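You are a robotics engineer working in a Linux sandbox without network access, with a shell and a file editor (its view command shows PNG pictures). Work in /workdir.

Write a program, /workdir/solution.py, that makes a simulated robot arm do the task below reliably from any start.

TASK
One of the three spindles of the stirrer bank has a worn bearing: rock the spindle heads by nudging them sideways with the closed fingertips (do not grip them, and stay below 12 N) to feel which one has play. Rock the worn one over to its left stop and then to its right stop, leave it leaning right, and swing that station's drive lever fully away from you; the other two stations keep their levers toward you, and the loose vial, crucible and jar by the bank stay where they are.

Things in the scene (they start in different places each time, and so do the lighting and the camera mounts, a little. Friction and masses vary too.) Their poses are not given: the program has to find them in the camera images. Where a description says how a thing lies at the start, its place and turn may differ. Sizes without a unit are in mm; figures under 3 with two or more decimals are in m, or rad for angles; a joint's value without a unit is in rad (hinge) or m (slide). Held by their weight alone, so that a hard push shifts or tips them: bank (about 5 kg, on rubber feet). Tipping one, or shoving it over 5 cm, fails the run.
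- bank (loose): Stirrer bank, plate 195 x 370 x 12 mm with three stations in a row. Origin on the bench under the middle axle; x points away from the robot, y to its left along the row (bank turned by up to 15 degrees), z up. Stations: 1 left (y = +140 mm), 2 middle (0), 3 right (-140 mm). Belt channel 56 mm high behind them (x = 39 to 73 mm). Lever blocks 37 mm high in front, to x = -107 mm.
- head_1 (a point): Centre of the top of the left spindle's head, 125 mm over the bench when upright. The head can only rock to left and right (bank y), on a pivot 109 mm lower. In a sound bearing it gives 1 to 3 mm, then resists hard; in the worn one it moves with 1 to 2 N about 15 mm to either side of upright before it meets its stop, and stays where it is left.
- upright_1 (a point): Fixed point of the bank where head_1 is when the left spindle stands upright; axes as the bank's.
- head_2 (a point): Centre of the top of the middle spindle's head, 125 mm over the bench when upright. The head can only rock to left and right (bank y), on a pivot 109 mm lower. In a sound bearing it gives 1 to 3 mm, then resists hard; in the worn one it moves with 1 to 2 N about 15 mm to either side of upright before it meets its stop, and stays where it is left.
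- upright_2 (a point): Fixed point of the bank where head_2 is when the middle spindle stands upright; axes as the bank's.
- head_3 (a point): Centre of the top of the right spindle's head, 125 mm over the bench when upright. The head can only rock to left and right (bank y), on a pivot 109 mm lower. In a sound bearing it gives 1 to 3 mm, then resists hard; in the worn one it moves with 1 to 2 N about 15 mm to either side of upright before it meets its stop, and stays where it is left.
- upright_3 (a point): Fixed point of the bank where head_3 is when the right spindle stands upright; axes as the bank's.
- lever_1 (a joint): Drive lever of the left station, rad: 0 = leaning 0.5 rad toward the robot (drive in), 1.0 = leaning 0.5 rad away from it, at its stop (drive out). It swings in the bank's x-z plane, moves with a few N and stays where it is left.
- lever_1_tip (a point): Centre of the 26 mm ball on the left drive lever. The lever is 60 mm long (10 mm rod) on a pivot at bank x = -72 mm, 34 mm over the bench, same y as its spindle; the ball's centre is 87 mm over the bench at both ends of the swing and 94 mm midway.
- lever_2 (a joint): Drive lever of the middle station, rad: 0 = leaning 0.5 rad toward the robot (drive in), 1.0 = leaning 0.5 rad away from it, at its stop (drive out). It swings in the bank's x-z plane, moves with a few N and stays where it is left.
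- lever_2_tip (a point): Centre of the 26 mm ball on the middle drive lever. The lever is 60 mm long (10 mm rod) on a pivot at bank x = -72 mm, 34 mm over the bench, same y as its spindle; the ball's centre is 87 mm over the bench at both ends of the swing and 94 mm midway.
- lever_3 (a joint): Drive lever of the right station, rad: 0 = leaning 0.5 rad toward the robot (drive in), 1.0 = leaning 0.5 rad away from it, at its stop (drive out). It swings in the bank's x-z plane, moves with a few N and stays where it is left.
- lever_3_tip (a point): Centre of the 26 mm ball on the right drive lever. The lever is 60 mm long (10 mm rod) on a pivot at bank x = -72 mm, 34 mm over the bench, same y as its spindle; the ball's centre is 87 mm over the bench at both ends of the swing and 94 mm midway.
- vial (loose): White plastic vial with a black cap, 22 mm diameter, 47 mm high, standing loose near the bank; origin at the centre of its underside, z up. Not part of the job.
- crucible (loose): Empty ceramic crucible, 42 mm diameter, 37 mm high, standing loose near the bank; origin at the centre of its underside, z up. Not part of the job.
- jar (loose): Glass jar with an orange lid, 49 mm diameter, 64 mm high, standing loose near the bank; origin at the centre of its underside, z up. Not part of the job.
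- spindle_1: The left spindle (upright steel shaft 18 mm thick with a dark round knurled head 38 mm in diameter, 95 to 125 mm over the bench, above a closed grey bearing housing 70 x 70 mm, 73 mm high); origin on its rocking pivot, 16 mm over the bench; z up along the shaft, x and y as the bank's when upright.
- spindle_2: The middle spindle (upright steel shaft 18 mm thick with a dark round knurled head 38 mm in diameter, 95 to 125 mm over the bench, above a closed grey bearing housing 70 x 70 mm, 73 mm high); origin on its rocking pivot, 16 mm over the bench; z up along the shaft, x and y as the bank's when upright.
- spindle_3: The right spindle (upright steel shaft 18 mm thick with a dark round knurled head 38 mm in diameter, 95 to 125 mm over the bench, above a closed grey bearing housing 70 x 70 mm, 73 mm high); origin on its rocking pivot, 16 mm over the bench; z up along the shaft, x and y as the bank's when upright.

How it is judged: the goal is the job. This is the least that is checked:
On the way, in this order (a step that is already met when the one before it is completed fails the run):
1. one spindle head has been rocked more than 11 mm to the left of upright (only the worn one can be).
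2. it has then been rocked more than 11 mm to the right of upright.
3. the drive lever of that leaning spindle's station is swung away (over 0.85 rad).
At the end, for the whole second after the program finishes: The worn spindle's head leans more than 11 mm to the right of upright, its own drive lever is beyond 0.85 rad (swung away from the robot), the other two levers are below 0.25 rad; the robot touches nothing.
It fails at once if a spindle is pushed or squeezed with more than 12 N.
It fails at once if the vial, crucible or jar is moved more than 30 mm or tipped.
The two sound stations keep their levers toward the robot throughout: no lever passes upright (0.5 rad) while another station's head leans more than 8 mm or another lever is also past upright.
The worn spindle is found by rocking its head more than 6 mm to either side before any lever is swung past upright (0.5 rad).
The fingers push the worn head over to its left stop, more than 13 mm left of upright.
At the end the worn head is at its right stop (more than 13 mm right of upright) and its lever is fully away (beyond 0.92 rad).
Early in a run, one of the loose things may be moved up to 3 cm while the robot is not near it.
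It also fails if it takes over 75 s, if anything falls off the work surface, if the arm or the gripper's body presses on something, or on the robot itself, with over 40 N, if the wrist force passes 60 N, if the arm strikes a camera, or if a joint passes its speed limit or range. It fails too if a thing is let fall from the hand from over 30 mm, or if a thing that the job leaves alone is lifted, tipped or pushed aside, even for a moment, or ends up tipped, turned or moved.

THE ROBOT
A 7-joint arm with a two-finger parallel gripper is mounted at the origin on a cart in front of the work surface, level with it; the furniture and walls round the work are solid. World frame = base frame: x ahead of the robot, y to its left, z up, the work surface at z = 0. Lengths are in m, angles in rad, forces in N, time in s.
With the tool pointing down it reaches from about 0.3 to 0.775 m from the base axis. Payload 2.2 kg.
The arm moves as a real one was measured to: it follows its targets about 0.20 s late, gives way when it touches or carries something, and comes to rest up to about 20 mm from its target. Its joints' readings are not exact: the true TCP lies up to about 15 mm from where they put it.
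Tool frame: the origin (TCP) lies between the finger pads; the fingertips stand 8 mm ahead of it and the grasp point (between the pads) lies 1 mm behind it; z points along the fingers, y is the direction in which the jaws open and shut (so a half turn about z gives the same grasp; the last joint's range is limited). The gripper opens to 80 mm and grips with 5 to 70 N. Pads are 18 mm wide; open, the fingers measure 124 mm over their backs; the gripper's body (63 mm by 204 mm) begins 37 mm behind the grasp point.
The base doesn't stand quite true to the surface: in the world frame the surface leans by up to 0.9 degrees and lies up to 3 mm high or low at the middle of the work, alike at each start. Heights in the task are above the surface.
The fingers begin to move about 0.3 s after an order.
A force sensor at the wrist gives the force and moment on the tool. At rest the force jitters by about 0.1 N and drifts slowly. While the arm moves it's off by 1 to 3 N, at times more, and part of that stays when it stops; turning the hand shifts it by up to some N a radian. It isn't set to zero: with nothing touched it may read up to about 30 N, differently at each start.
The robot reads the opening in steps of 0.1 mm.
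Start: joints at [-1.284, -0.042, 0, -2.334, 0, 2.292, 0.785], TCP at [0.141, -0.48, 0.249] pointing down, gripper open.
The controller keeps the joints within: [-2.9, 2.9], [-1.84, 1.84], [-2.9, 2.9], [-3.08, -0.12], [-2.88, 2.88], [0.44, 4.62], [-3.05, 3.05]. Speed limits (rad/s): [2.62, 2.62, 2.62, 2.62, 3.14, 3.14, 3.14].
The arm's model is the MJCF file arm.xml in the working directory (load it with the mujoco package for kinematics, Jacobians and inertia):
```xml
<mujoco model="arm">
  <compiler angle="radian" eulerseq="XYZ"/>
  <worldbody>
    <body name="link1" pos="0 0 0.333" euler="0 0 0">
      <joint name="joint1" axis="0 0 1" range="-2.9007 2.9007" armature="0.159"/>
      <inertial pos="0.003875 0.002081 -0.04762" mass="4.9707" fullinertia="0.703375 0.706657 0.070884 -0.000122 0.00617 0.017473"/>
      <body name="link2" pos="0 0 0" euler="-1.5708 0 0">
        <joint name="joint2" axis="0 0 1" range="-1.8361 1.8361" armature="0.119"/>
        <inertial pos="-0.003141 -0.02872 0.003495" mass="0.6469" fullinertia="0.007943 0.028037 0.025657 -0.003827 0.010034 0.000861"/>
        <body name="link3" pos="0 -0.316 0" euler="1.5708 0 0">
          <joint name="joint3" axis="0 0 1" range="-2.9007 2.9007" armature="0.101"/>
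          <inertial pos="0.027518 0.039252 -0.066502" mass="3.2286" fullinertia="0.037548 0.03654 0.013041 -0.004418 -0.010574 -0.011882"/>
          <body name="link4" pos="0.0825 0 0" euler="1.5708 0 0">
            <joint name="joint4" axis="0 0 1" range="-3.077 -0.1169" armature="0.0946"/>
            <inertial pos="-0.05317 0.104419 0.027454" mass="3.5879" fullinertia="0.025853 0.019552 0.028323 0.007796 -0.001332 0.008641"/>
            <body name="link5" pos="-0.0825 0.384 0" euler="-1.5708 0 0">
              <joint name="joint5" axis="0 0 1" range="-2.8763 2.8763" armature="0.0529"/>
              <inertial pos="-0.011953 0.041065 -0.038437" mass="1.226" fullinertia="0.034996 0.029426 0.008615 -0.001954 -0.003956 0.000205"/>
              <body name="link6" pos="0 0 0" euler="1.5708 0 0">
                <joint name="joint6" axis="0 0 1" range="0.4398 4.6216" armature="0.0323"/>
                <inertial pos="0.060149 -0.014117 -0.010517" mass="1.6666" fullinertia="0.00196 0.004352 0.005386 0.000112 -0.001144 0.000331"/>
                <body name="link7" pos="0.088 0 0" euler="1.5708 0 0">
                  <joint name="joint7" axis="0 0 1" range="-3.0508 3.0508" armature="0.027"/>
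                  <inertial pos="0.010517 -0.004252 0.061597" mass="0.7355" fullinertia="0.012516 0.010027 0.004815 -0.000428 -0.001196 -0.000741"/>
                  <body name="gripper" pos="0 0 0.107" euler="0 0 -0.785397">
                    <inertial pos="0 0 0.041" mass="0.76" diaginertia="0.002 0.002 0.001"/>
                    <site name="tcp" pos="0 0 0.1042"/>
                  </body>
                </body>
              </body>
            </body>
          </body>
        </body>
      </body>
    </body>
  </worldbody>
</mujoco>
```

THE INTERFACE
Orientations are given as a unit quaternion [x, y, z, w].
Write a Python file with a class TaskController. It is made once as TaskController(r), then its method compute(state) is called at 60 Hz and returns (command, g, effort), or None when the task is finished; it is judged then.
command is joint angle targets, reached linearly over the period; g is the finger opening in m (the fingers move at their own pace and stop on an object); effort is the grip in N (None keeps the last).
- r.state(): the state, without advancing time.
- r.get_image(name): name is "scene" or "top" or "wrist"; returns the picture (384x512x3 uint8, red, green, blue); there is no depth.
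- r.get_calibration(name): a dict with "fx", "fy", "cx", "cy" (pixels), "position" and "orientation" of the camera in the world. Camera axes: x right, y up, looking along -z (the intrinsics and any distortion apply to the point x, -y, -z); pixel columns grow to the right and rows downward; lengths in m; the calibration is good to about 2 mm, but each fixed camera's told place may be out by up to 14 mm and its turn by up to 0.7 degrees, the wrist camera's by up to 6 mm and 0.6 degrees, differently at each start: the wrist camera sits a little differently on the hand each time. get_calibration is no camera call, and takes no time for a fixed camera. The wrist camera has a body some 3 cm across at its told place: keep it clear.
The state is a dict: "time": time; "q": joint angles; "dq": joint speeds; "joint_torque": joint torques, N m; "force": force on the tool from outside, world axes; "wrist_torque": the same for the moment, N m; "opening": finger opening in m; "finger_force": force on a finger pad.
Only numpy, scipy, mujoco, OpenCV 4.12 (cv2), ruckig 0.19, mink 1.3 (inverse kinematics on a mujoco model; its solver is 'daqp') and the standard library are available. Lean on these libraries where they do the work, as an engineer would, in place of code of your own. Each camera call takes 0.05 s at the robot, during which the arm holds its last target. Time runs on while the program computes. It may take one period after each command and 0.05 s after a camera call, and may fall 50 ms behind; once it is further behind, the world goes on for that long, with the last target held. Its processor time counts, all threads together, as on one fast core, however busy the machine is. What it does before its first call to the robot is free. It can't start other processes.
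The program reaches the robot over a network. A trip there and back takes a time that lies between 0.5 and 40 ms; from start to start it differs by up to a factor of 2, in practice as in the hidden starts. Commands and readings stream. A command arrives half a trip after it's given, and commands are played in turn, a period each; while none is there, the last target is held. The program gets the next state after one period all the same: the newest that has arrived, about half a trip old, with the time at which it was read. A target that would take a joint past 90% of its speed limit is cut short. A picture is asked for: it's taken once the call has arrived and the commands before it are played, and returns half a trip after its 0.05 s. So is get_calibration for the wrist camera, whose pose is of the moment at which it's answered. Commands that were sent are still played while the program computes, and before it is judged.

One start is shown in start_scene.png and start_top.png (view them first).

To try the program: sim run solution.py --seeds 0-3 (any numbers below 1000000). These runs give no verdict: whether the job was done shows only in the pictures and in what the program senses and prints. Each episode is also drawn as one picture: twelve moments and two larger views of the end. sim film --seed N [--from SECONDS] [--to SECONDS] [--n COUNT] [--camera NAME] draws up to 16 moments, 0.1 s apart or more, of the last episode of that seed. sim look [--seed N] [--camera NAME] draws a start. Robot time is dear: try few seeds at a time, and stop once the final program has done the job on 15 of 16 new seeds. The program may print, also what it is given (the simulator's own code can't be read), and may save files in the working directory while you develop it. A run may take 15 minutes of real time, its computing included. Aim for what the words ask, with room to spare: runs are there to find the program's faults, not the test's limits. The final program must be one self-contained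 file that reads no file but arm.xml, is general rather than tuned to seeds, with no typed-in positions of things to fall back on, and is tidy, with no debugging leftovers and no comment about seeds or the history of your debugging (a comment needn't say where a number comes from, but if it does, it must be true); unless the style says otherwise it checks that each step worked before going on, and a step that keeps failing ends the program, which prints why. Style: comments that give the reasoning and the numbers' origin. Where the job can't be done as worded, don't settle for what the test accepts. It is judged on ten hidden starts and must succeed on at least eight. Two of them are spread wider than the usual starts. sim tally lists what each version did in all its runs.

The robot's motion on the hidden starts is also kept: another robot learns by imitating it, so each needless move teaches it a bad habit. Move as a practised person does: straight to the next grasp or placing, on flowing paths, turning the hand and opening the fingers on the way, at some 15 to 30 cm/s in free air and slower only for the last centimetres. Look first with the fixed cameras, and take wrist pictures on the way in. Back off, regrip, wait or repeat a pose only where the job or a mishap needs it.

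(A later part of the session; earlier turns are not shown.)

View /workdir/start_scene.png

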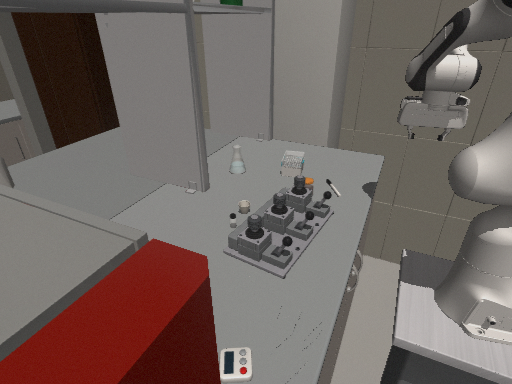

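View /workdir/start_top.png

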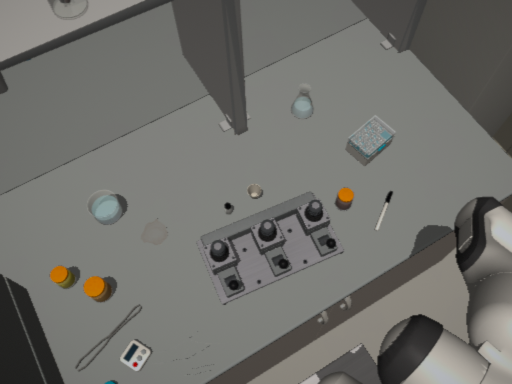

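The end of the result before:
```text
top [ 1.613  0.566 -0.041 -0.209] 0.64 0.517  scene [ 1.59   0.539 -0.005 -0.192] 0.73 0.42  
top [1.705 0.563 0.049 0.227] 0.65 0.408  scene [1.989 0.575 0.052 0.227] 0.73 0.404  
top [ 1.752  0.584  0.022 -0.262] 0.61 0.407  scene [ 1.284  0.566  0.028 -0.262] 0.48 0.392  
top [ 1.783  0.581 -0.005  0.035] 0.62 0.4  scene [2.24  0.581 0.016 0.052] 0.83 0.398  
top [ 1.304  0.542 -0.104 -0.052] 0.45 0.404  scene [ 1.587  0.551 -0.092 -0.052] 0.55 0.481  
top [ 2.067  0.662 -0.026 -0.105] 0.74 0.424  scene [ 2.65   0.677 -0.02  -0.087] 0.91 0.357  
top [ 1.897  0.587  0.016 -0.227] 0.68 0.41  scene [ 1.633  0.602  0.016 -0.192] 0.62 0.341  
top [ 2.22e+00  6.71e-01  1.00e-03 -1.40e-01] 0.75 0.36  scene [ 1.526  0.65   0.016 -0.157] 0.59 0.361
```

```bash
cd /workdir; cat > probe.py <<'E'
import pickle,time,sys
import mujoco,mink,numpy as np
from scipy.spatial.transform import Rotation
E
sed -n '1,/^if __name__/p' vis0.py | head -n -1 >> probe.py
cat >> probe.py <<'E'
DT=1/60
class TaskController:
    def __init__(s,r):
        s.m=mujoco.MjModel.from_xml_path('arm.xml');s.d=mujoco.MjData(s.m)
        s.cfg=mink.Configuration(s.m);s.task=mink.FrameTask('tcp','site',1,1,lm_damping=1e-6);s.post=mink.PostureTask(s.m,1e-2)
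        s.r=r;s.gen=s.run();s.log=[];s.pics=[];s.g=.08
    def fk(s,q):
        s.d.qpos[:]=q;mujoco.mj_kinematics(s.m,s.d);return s.d.site_xpos[0].copy(),s.d.site_xmat[0].reshape(3,3).copy()
    def ik(s,p,yaw):
        R=Rotation.from_euler('xz',[np.pi,yaw]).as_matrix()
        s.task.set_target(mink.SE3.from_rotation_and_translation(mink.SO3.from_matrix(R),p))
        q=s.cfg.q.copy();q[2]=0;s.post.set_target(q)
        for _ in range(2): s.cfg.integrate_inplace(mink.solve_ik(s.cfg,[s.task,s.post],DT,'daqp',1e-6),DT)
        s.p=p;s.yaw=yaw
        return s.cfg.q.copy()
    def compute(s,st):
        s.st=st
        q=next(s.gen,None)
        if q is None:
            pickle.dump((s.log,s.pics,s.bank),open(f'data/p{time.time_ns()}.pkl','wb'));return None
        s.log.append(dict(st,cmd=q,pc=s.p,pm=s.fk(st['q'])[0],R=s.fk(st['q'])[1]))
        return q,s.g,20
    def go(s,p,yaw,T,lin=False):
        p0,y0=s.p,s.yaw;n=int(T/DT)
        for i in range(1,n+1):
            u=i/n
            if not lin:u=u**3*(10-15*u+6*u*u)
            yield s.ik(p0+(p-p0)*u,y0+(yaw-y0)*u)
    def pic(s,n='wrist'):
        t0=s.st['time'];im=s.r.get_image(n);t1=s.r.state()['time'];c=s.r.get_calibration(n)
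        s.pics.append((n,im,c,t0,t1,s.r.state()));return View(im,c)
    def run(s):
        s.pic()
        b=s.bank=find(s.pic('top'))[0];s.pic('scene');print(b)
        s.cfg.update(s.st['q']);s.p,R=s.fk(s.st['q']);s.yaw=np.arctan2(R[1,0],R[0,0])
        yaw=b[3];Rb=Rotation.from_euler('z',yaw).as_matrix();W=lambda *p:Rb@p+[b[1],b[2],0]
        s.g=0
        yield from s.go(W(-.02,-.14,.25),yaw,2.5)
        yield from s.go(s.p,yaw,.7);s.pic()
        yield from s.go(W(0,-.19,.17),yaw,.8)
        yield from s.go(s.p,yaw,.7);s.pic()
        yield from s.go(W(0,-.15,.17),yaw,2,True);s.pic()
        yield from s.go(W(0,-.05,.17),yaw,.8)
        yield from s.go(s.p,yaw,.5);s.pic()
        yield from s.go(W(0,-.07,.115),yaw,.8)
        yield from s.go(s.p,yaw,.5);s.pic()
        f0=s.st['force'];p=s.p
        for i in range(300):
            if (s.st['force']-f0)@Rb[:,1]<-5:break
            yield s.ik(s.p+Rb[:,1]*.015*DT,yaw)
        yield from s.go(s.p,yaw,.5);s.pic()
        yield from s.go(s.p-Rb[:,1]*.015,yaw,.5)
        yield from s.go(s.p,yaw,.5);s.pic()
        yield from s.go(s.p+[0,0,.05],yaw,.6)
        yield from s.go(W(-.13,0,.15),yaw,1)
        yield from s.go(s.p,yaw,.5);s.pic()
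E
sim run probe.py --seeds 2-3; python -c "import matplotlib"
```

```text
seed 2: ran (18.68 s, 0.09 s of it while the program computed)
  peaks (forces smoothed over 0.04 s; joint_speed as a share of its limit): {'wrist_N': 6.79, 'joint_speed': 0.3}
  printed:
    (1.615236520767212, np.float64(0.5660000000000001), np.float64(-0.04099999999999998), np.float64(-0.20943951023931956))
seed 3: ran (18.39 s, 0.12 s of it while the program computed)
  peaks (forces smoothed over 0.04 s; joint_speed as a share of its limit): {'wrist_N': 6.26, 'joint_speed': 0.33}
  printed:
    (1.7833383083343506, np.float64(0.581), np.float64(-0.0050000000000000044), np.float64(0.03490658503988659))
seed 2 drawn, picture: /workdir/pics/film_10_2.png
seed 3 drawn, picture: /workdir/pics/film_10_3.png
2 run
Traceback (most recent call last):
  File "<string>", line 1, in <module>
    import matplotlib
ModuleNotFoundError: No module named 'matplotlib'
```

```bash
cd /workdir; cat > pl.py <<'E'
import cv2,numpy as np
def plot(t,series,w=1800,h=230,marks=()):
    out=[]
    for name,Y in series:
        Y=np.asarray(Y).reshape(len(t),-1);im=np.full((h,w,3),255,np.uint8)
        lo,hi=np.nanmin(Y),np.nanmax(Y);hi+=1e-9
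        X=lambda t_:(60+(t_-t[0])/(t[-1]-t[0])*(w-70))
        F=lambda y:h-15-(y-lo)/(hi-lo)*(h-30)
        st=10**np.floor(np.log10((hi-lo)/2));st*=2 if (hi-lo)/st>10 else 1
        for y in np.arange(np.ceil(lo/st)*st,hi,st):
            cv2.line(im,(60,int(F(y))),(w,int(F(y))),(220,)*3);cv2.putText(im,f'{y:.4g}',(2,int(F(y))+4),0,.4,0)
        for x in np.arange(np.ceil(t[0]),t[-1]):
            cv2.line(im,(int(X(x)),0),(int(X(x)),h),(220,)*3);cv2.putText(im,f'{x:.0f}',(int(X(x)),h-2),0,.4,0)
        for x in marks:cv2.line(im,(int(X(x)),0),(int(X(x)),12),(0,0,0),2)
        for k in range(Y.shape[1]):
            cv2.polylines(im,[np.c_[X(t),F(np.nan_to_num(Y[:,k]))].astype(np.int32)],False,[(0,0,255),(0,150,0),(255,0,0),(0,180,200),(200,0,200),(200,200,0),(0,0,0)][k],1,cv2.LINE_AA)
        cv2.putText(im,name,(70,14),0,.5,0);out.append(im)
    return np.vstack(out)
E
cat > v2.py <<'E'
import pickle,glob,cv2,numpy as np
from pl import plot
from scipy.spatial.transform import Rotation
for k,f in enumerate(sorted(glob.glob('data/p*.pkl'))):
    log,pics,b=pickle.load(open(f,'rb'));A=lambda n:np.array([l[n] for l in log]);t=A('time')
    Rb=Rotation.from_euler('z',b[3]).as_matrix();o=[b[1],b[2],0]
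    pc=(A('pc')-o)@Rb*1e3;pm=(A('pm')-o)@Rb*1e3
    lag=np.array([np.interp(t-.2,t,pc[:,i]) for i in range(3)]).T
    cv2.imwrite(f'pl{k}.png',plot(t,[('pos',np.clip(np.c_[pm,pc],-250,300)),('err vs lag',np.clip(pm-lag,-25,25)),('F',(A('force')-A('force')[0])@Rb),('qerr',np.clip(A('q')-A('cmd'),-.04,.04)),('tilt',A('R')[:,:2,2])]))
    im=[p[1][...,::-1] for p in pics if p[0]=='wrist'][1:];im+=[im[0]*0]*(9-len(im))
    cv2.imwrite(f'w{k}.png',np.vstack([np.hstack(im[i:i+3]) for i in(0,3,6)]))
    print([(round(p[3],3),round(p[4],3),round(p[5]['time'],3)) for p in pics])
E
python v2.py
```

View /workdir/pl0.png

View /workdir/pl1.png

View /workdir/w0.png

View /workdir/w1.png

```text
[(0.0, 0.058, 0.067), (0.0, 0.125, 0.125), (0.0, 0.3, 0.3), (3.5, 3.558, 3.567), (5.067, 5.125, 5.133), (7.133, 7.192, 7.2), (8.5, 8.558, 8.567), (9.867, 9.925, 9.933), (13.783, 13.842, 13.85), (14.85, 14.908, 14.917), (17.017, 17.083, 17.092)]
[(0.0, 0.058, 0.058), (0.0, 0.117, 0.117), (0.0, 0.258, 0.258), (3.458, 3.517, 3.525), (5.025, 5.083, 5.092), (7.092, 7.15, 7.158), (8.458, 8.525, 8.525), (9.825, 9.883, 9.883), (14.083, 14.142, 14.15), (15.15, 15.208, 15.217), (17.317, 17.375, 17.383)]
```

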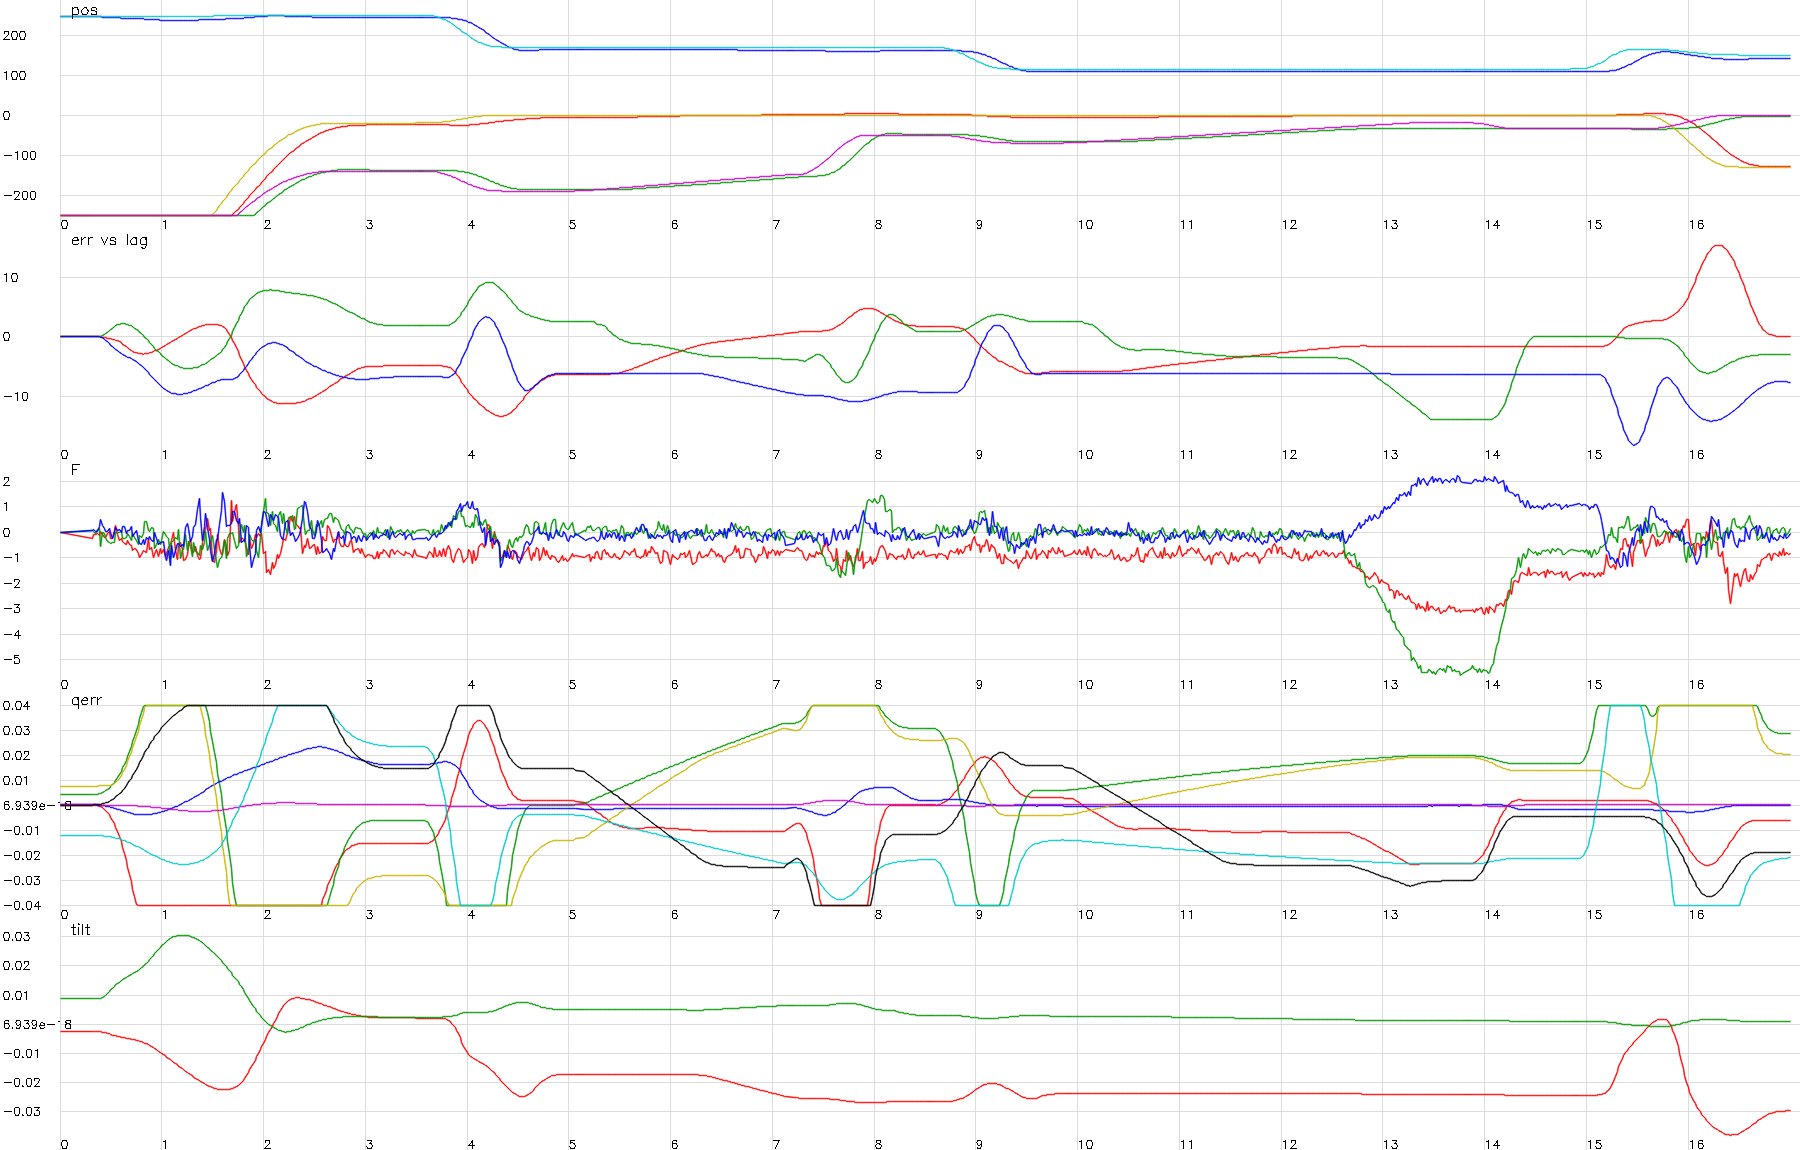

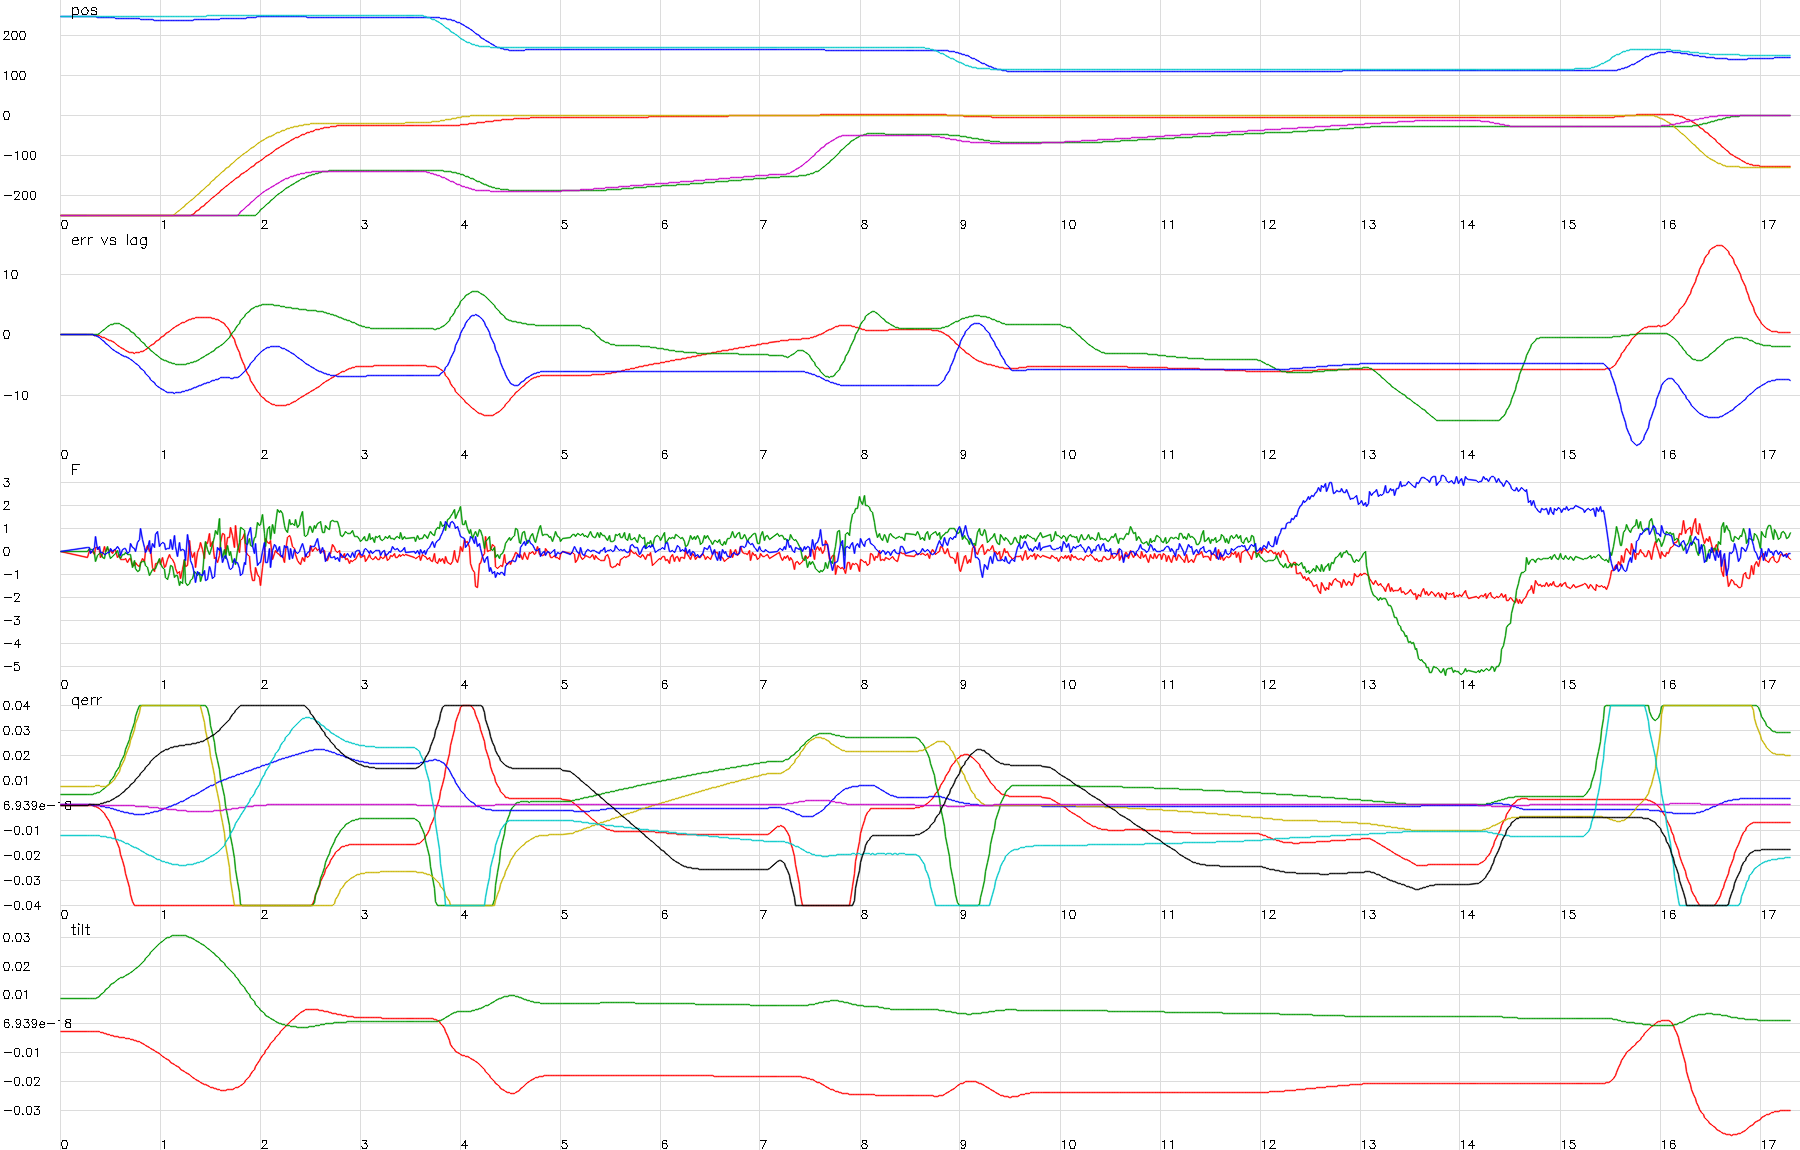

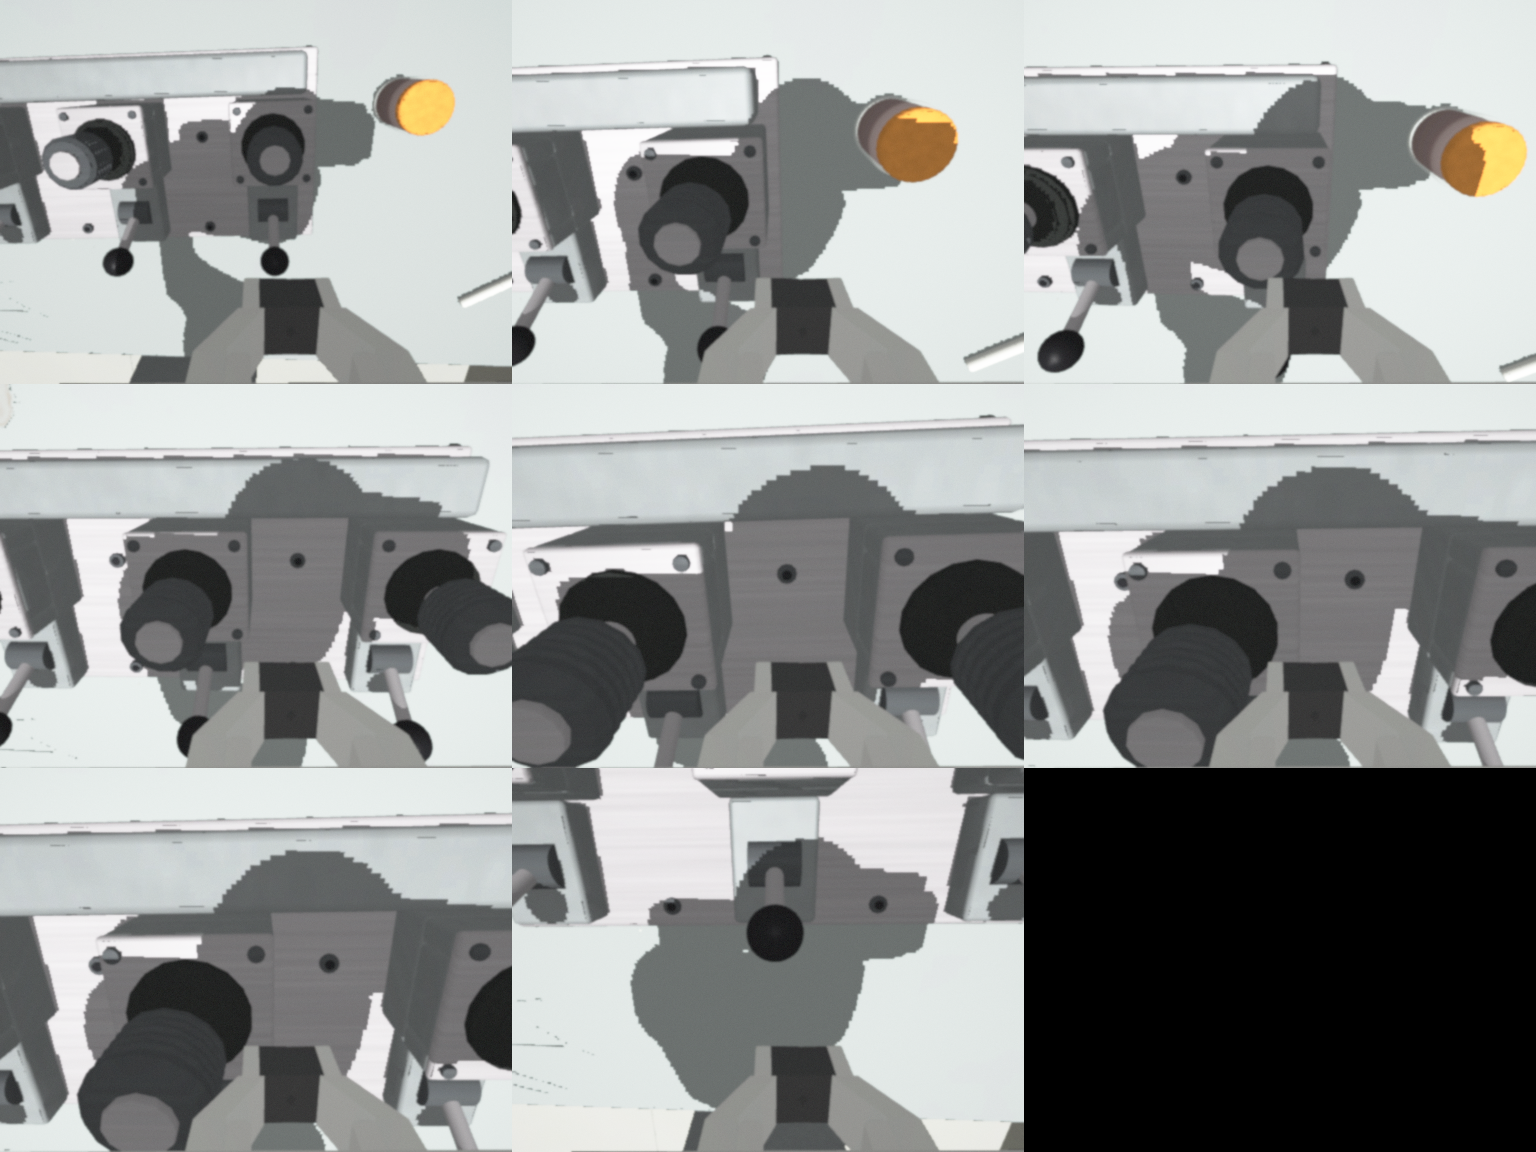

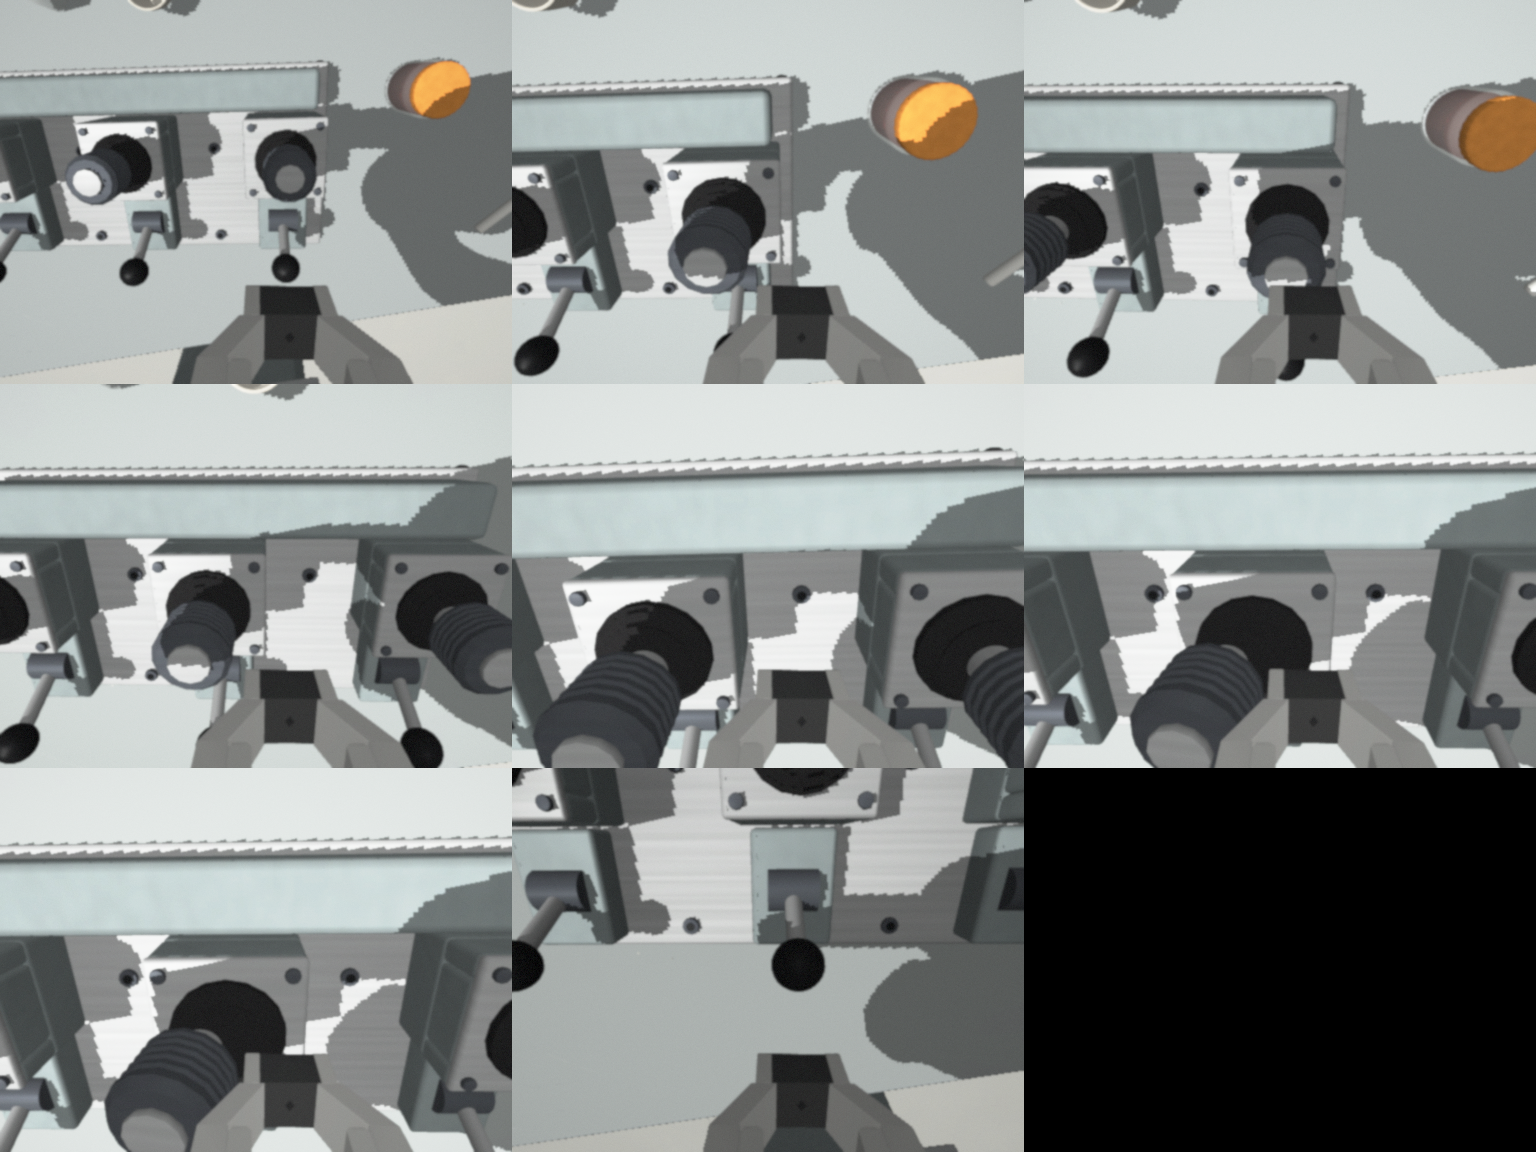

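```bash
cd /workdir; cat > idn.py <<'E'
import pickle,glob,numpy as np,mujoco
from scipy.signal import savgol_filter as sg
np.set_printoptions(precision=3,suppress=True,linewidth=160)
m=mujoco.MjModel.from_xml_path('arm.xml');d=mujoco.MjData(m)
for f in sorted(glob.glob('data/p*.pkl')):
  log,pics,b=pickle.load(open(f,'rb'));A=lambda n:np.array([l[n] for l in log]);t0=A('time')
  t=np.arange(.4,t0[-1],1/60);I=lambda X,dl=0:np.array([np.interp(t-dl,t0,x) for x in X.T]).T
  q=I(A('q'));dq=sg(q,9,3,1,1/60,axis=0);ddq=sg(q,13,3,2,1/60,axis=0);tau=I(A('joint_torque'))
  J=[];G=[];Mdd=[]
  for i in range(len(t)):
    d.qpos[:]=q[i];d.qvel[:]=dq[i];mujoco.mj_forward(m,d);j=np.zeros((6,7));mujoco.mj_jacSite(m,d,j[:3],j[3:],0);J.append(j);G.append(d.qfrc_bias.copy());r=np.zeros(7);mujoco.mj_mulM(m,d,r,ddq[i]);Mdd.append(r)
  J=np.array(J);G=np.array(G);Mdd=np.array(Mdd)
  JJ=lambda s,v:np.einsum('nij,nik,nk->nj',J[:,s],J[:,s],v)
  dg=lambda v:v[:,:,None]*np.eye(7)
  free=(t<11.8)|(t>15.8)
  for dl in(.02,.04,.06,.08,.1):
    e=I(A('cmd'),dl)-q
    X=np.concatenate([dg(e),JJ(slice(0,3),e)[...,None],JJ(slice(3,6),e)[...,None],dg(-dq),JJ(slice(0,3),-dq)[...,None],JJ(slice(3,6),-dq)[...,None],dg(np.ones_like(e)),dg(-np.tanh(dq/.005))],2)
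    Y=(tau-G)[free].ravel();X=X[free].reshape(len(Y),-1)
    c=np.linalg.lstsq(X,Y,rcond=None)[0];print(dl,np.std(X@c-Y),np.std(Y),c[:9],c[9:18],'\n   ',c[18:25],c[25:])
E
python idn.py
```

```bash
cd /workdir; python -c "
import cv2,numpy as np
a=cv2.imread('w0.png');b=cv2.imread('w1.png')
g=lambda x:(255*(x/255.)**.6).astype(np.uint8)
R=lambda x:cv2.resize(g(x),(800,600),interpolation=cv2.INTER_CUBIC)
cv2.imwrite('z.png',np.vstack([np.hstack([R(a[384+234:768,512+190:512+390]),R(b[384+150:768,512:512+312])]),np.hstack([R(a[90:300,20:300]),R(a[384+140:768,1024+60:1024+385])])]))"
```

View /workdir/z.png

```text
0.02 0.2304995939419287 1.2990076968014035 [  31.21    30.795   52.453    8.58  -103.77    25.988   14.668  192.637    3.211] [       6.605        6.573        6.421        3.302 -6338181.692        4.165        2.281       25.098        1.078] 
    [ 0.012 -1.081  0.132  0.397 -0.118  0.131 -0.06 ] [   -0.26     -0.092    -0.197    -0.457 31692.129    -0.087    -0.091]
0.04 0.19682240484456828 1.2990076968014035 [ 37.647  33.946  50.685  11.418 -88.857  29.179  15.463 230.992   4.138] [       6.954        7.107        5.865        3.922 -5389830.118        4.228        2.295       27.972        1.126] 
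    [ 0.001 -0.848  0.116  0.215 -0.113  0.05  -0.053] [   -0.187    -0.057    -0.166    -0.353 26950.159    -0.033    -0.068]
0.06 0.163215650909094 1.2990076968014035 [ 45.186  37.285  48.095  15.014 -68.576  32.371  15.873 277.851   5.273] [       7.16         7.627        4.805        4.612 -4200585.464        4.164        2.231       30.769        1.154] 
    [-0.01  -0.569  0.097 -0.008 -0.105 -0.045 -0.045] [   -0.1      -0.024    -0.138    -0.226 21003.656     0.017    -0.048]
0.08 0.14126331239567244 1.2990076968014035 [ 52.897  40.679  44.737  18.963 -41.639  35.306  15.73  332.528   6.666] [       7.032        8.098        3.041        5.241 -2723607.954        3.935        2.085       32.966        1.156] 
    [-0.021 -0.25   0.079 -0.268 -0.095 -0.152 -0.035] [   -0.004     0.003    -0.119    -0.085 13618.403     0.06     -0.033]
0.1 0.15342417973960734 1.2990076968014035 [ 58.669  43.929  40.923  22.136  -8.378  37.583  14.993 389.803   8.26 ] [       6.333        8.466        0.356        5.563 -1042197.387        3.514        1.874       33.622        1.11 ] 
    [-0.025  0.083  0.066 -0.54  -0.082 -0.262 -0.024] [   0.085    0.018   -0.117    0.039 5210.916    0.089   -0.024]
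0.02 0.2142100108922053 1.2033698906173023 [  31.468   30.336   52.125   12.301 -114.672   24.481   13.539  184.489    4.266] [       6.565        5.803        4.615        4.075 -4622119.4          3.947        2.406       23.475        1.338] 
    [-0.028 -1.002  0.088  0.362 -0.099  0.133 -0.063] [   -0.27      0.078    -0.204    -0.362 23111.304    -0.095    -0.124]
0.04 0.18168928522005184 1.2033698906173023 [ 37.787  33.363  51.197  14.803 -96.217  27.938  14.613 222.088   4.883] [       6.906        6.444        4.416        4.605 -4661762.669        4.059        2.402       26.382        1.295] 
    [-0.034 -0.8    0.075  0.192 -0.094  0.053 -0.054] [   -0.193     0.071    -0.173    -0.276 23309.536    -0.028    -0.09 ]
0.06 0.14997656230808556 1.2033698906173023 [ 44.822  36.69   49.581  17.512 -69.955  31.281  15.301 268.38    5.729] [       7.055        7.116        3.779        5.103 -4543763.962        4.036        2.292       29.293        1.241] 
    [-0.04  -0.554  0.061 -0.02  -0.088 -0.039 -0.043] [   -0.103     0.061    -0.145    -0.177 22719.533     0.035    -0.057]
0.08 0.13055029136042842 1.2033698906173023 [ 51.598  40.33   47.384  19.978 -34.265  34.154  15.347 322.721   6.923] [       6.842        7.803        2.495        5.454 -4245013.122        3.832        2.059       31.684        1.174] 
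    [-0.043 -0.263  0.047 -0.271 -0.08  -0.144 -0.03 ] [   -0.009     0.048    -0.122    -0.076 21225.731     0.09     -0.028]
0.1 0.14348690105308395 1.2033698906173023 [ 56.206  44.222  44.92   21.478  10.833  36.126  14.583 380.679   8.524] [       6.076        8.463        0.308        5.508 -3640292.475        3.425        1.715       32.69         1.084] 
    [-0.041  0.056  0.039 -0.545 -0.068 -0.254 -0.016] [    0.075     0.032    -0.114     0.009 18202.014     0.129    -0.005]
```

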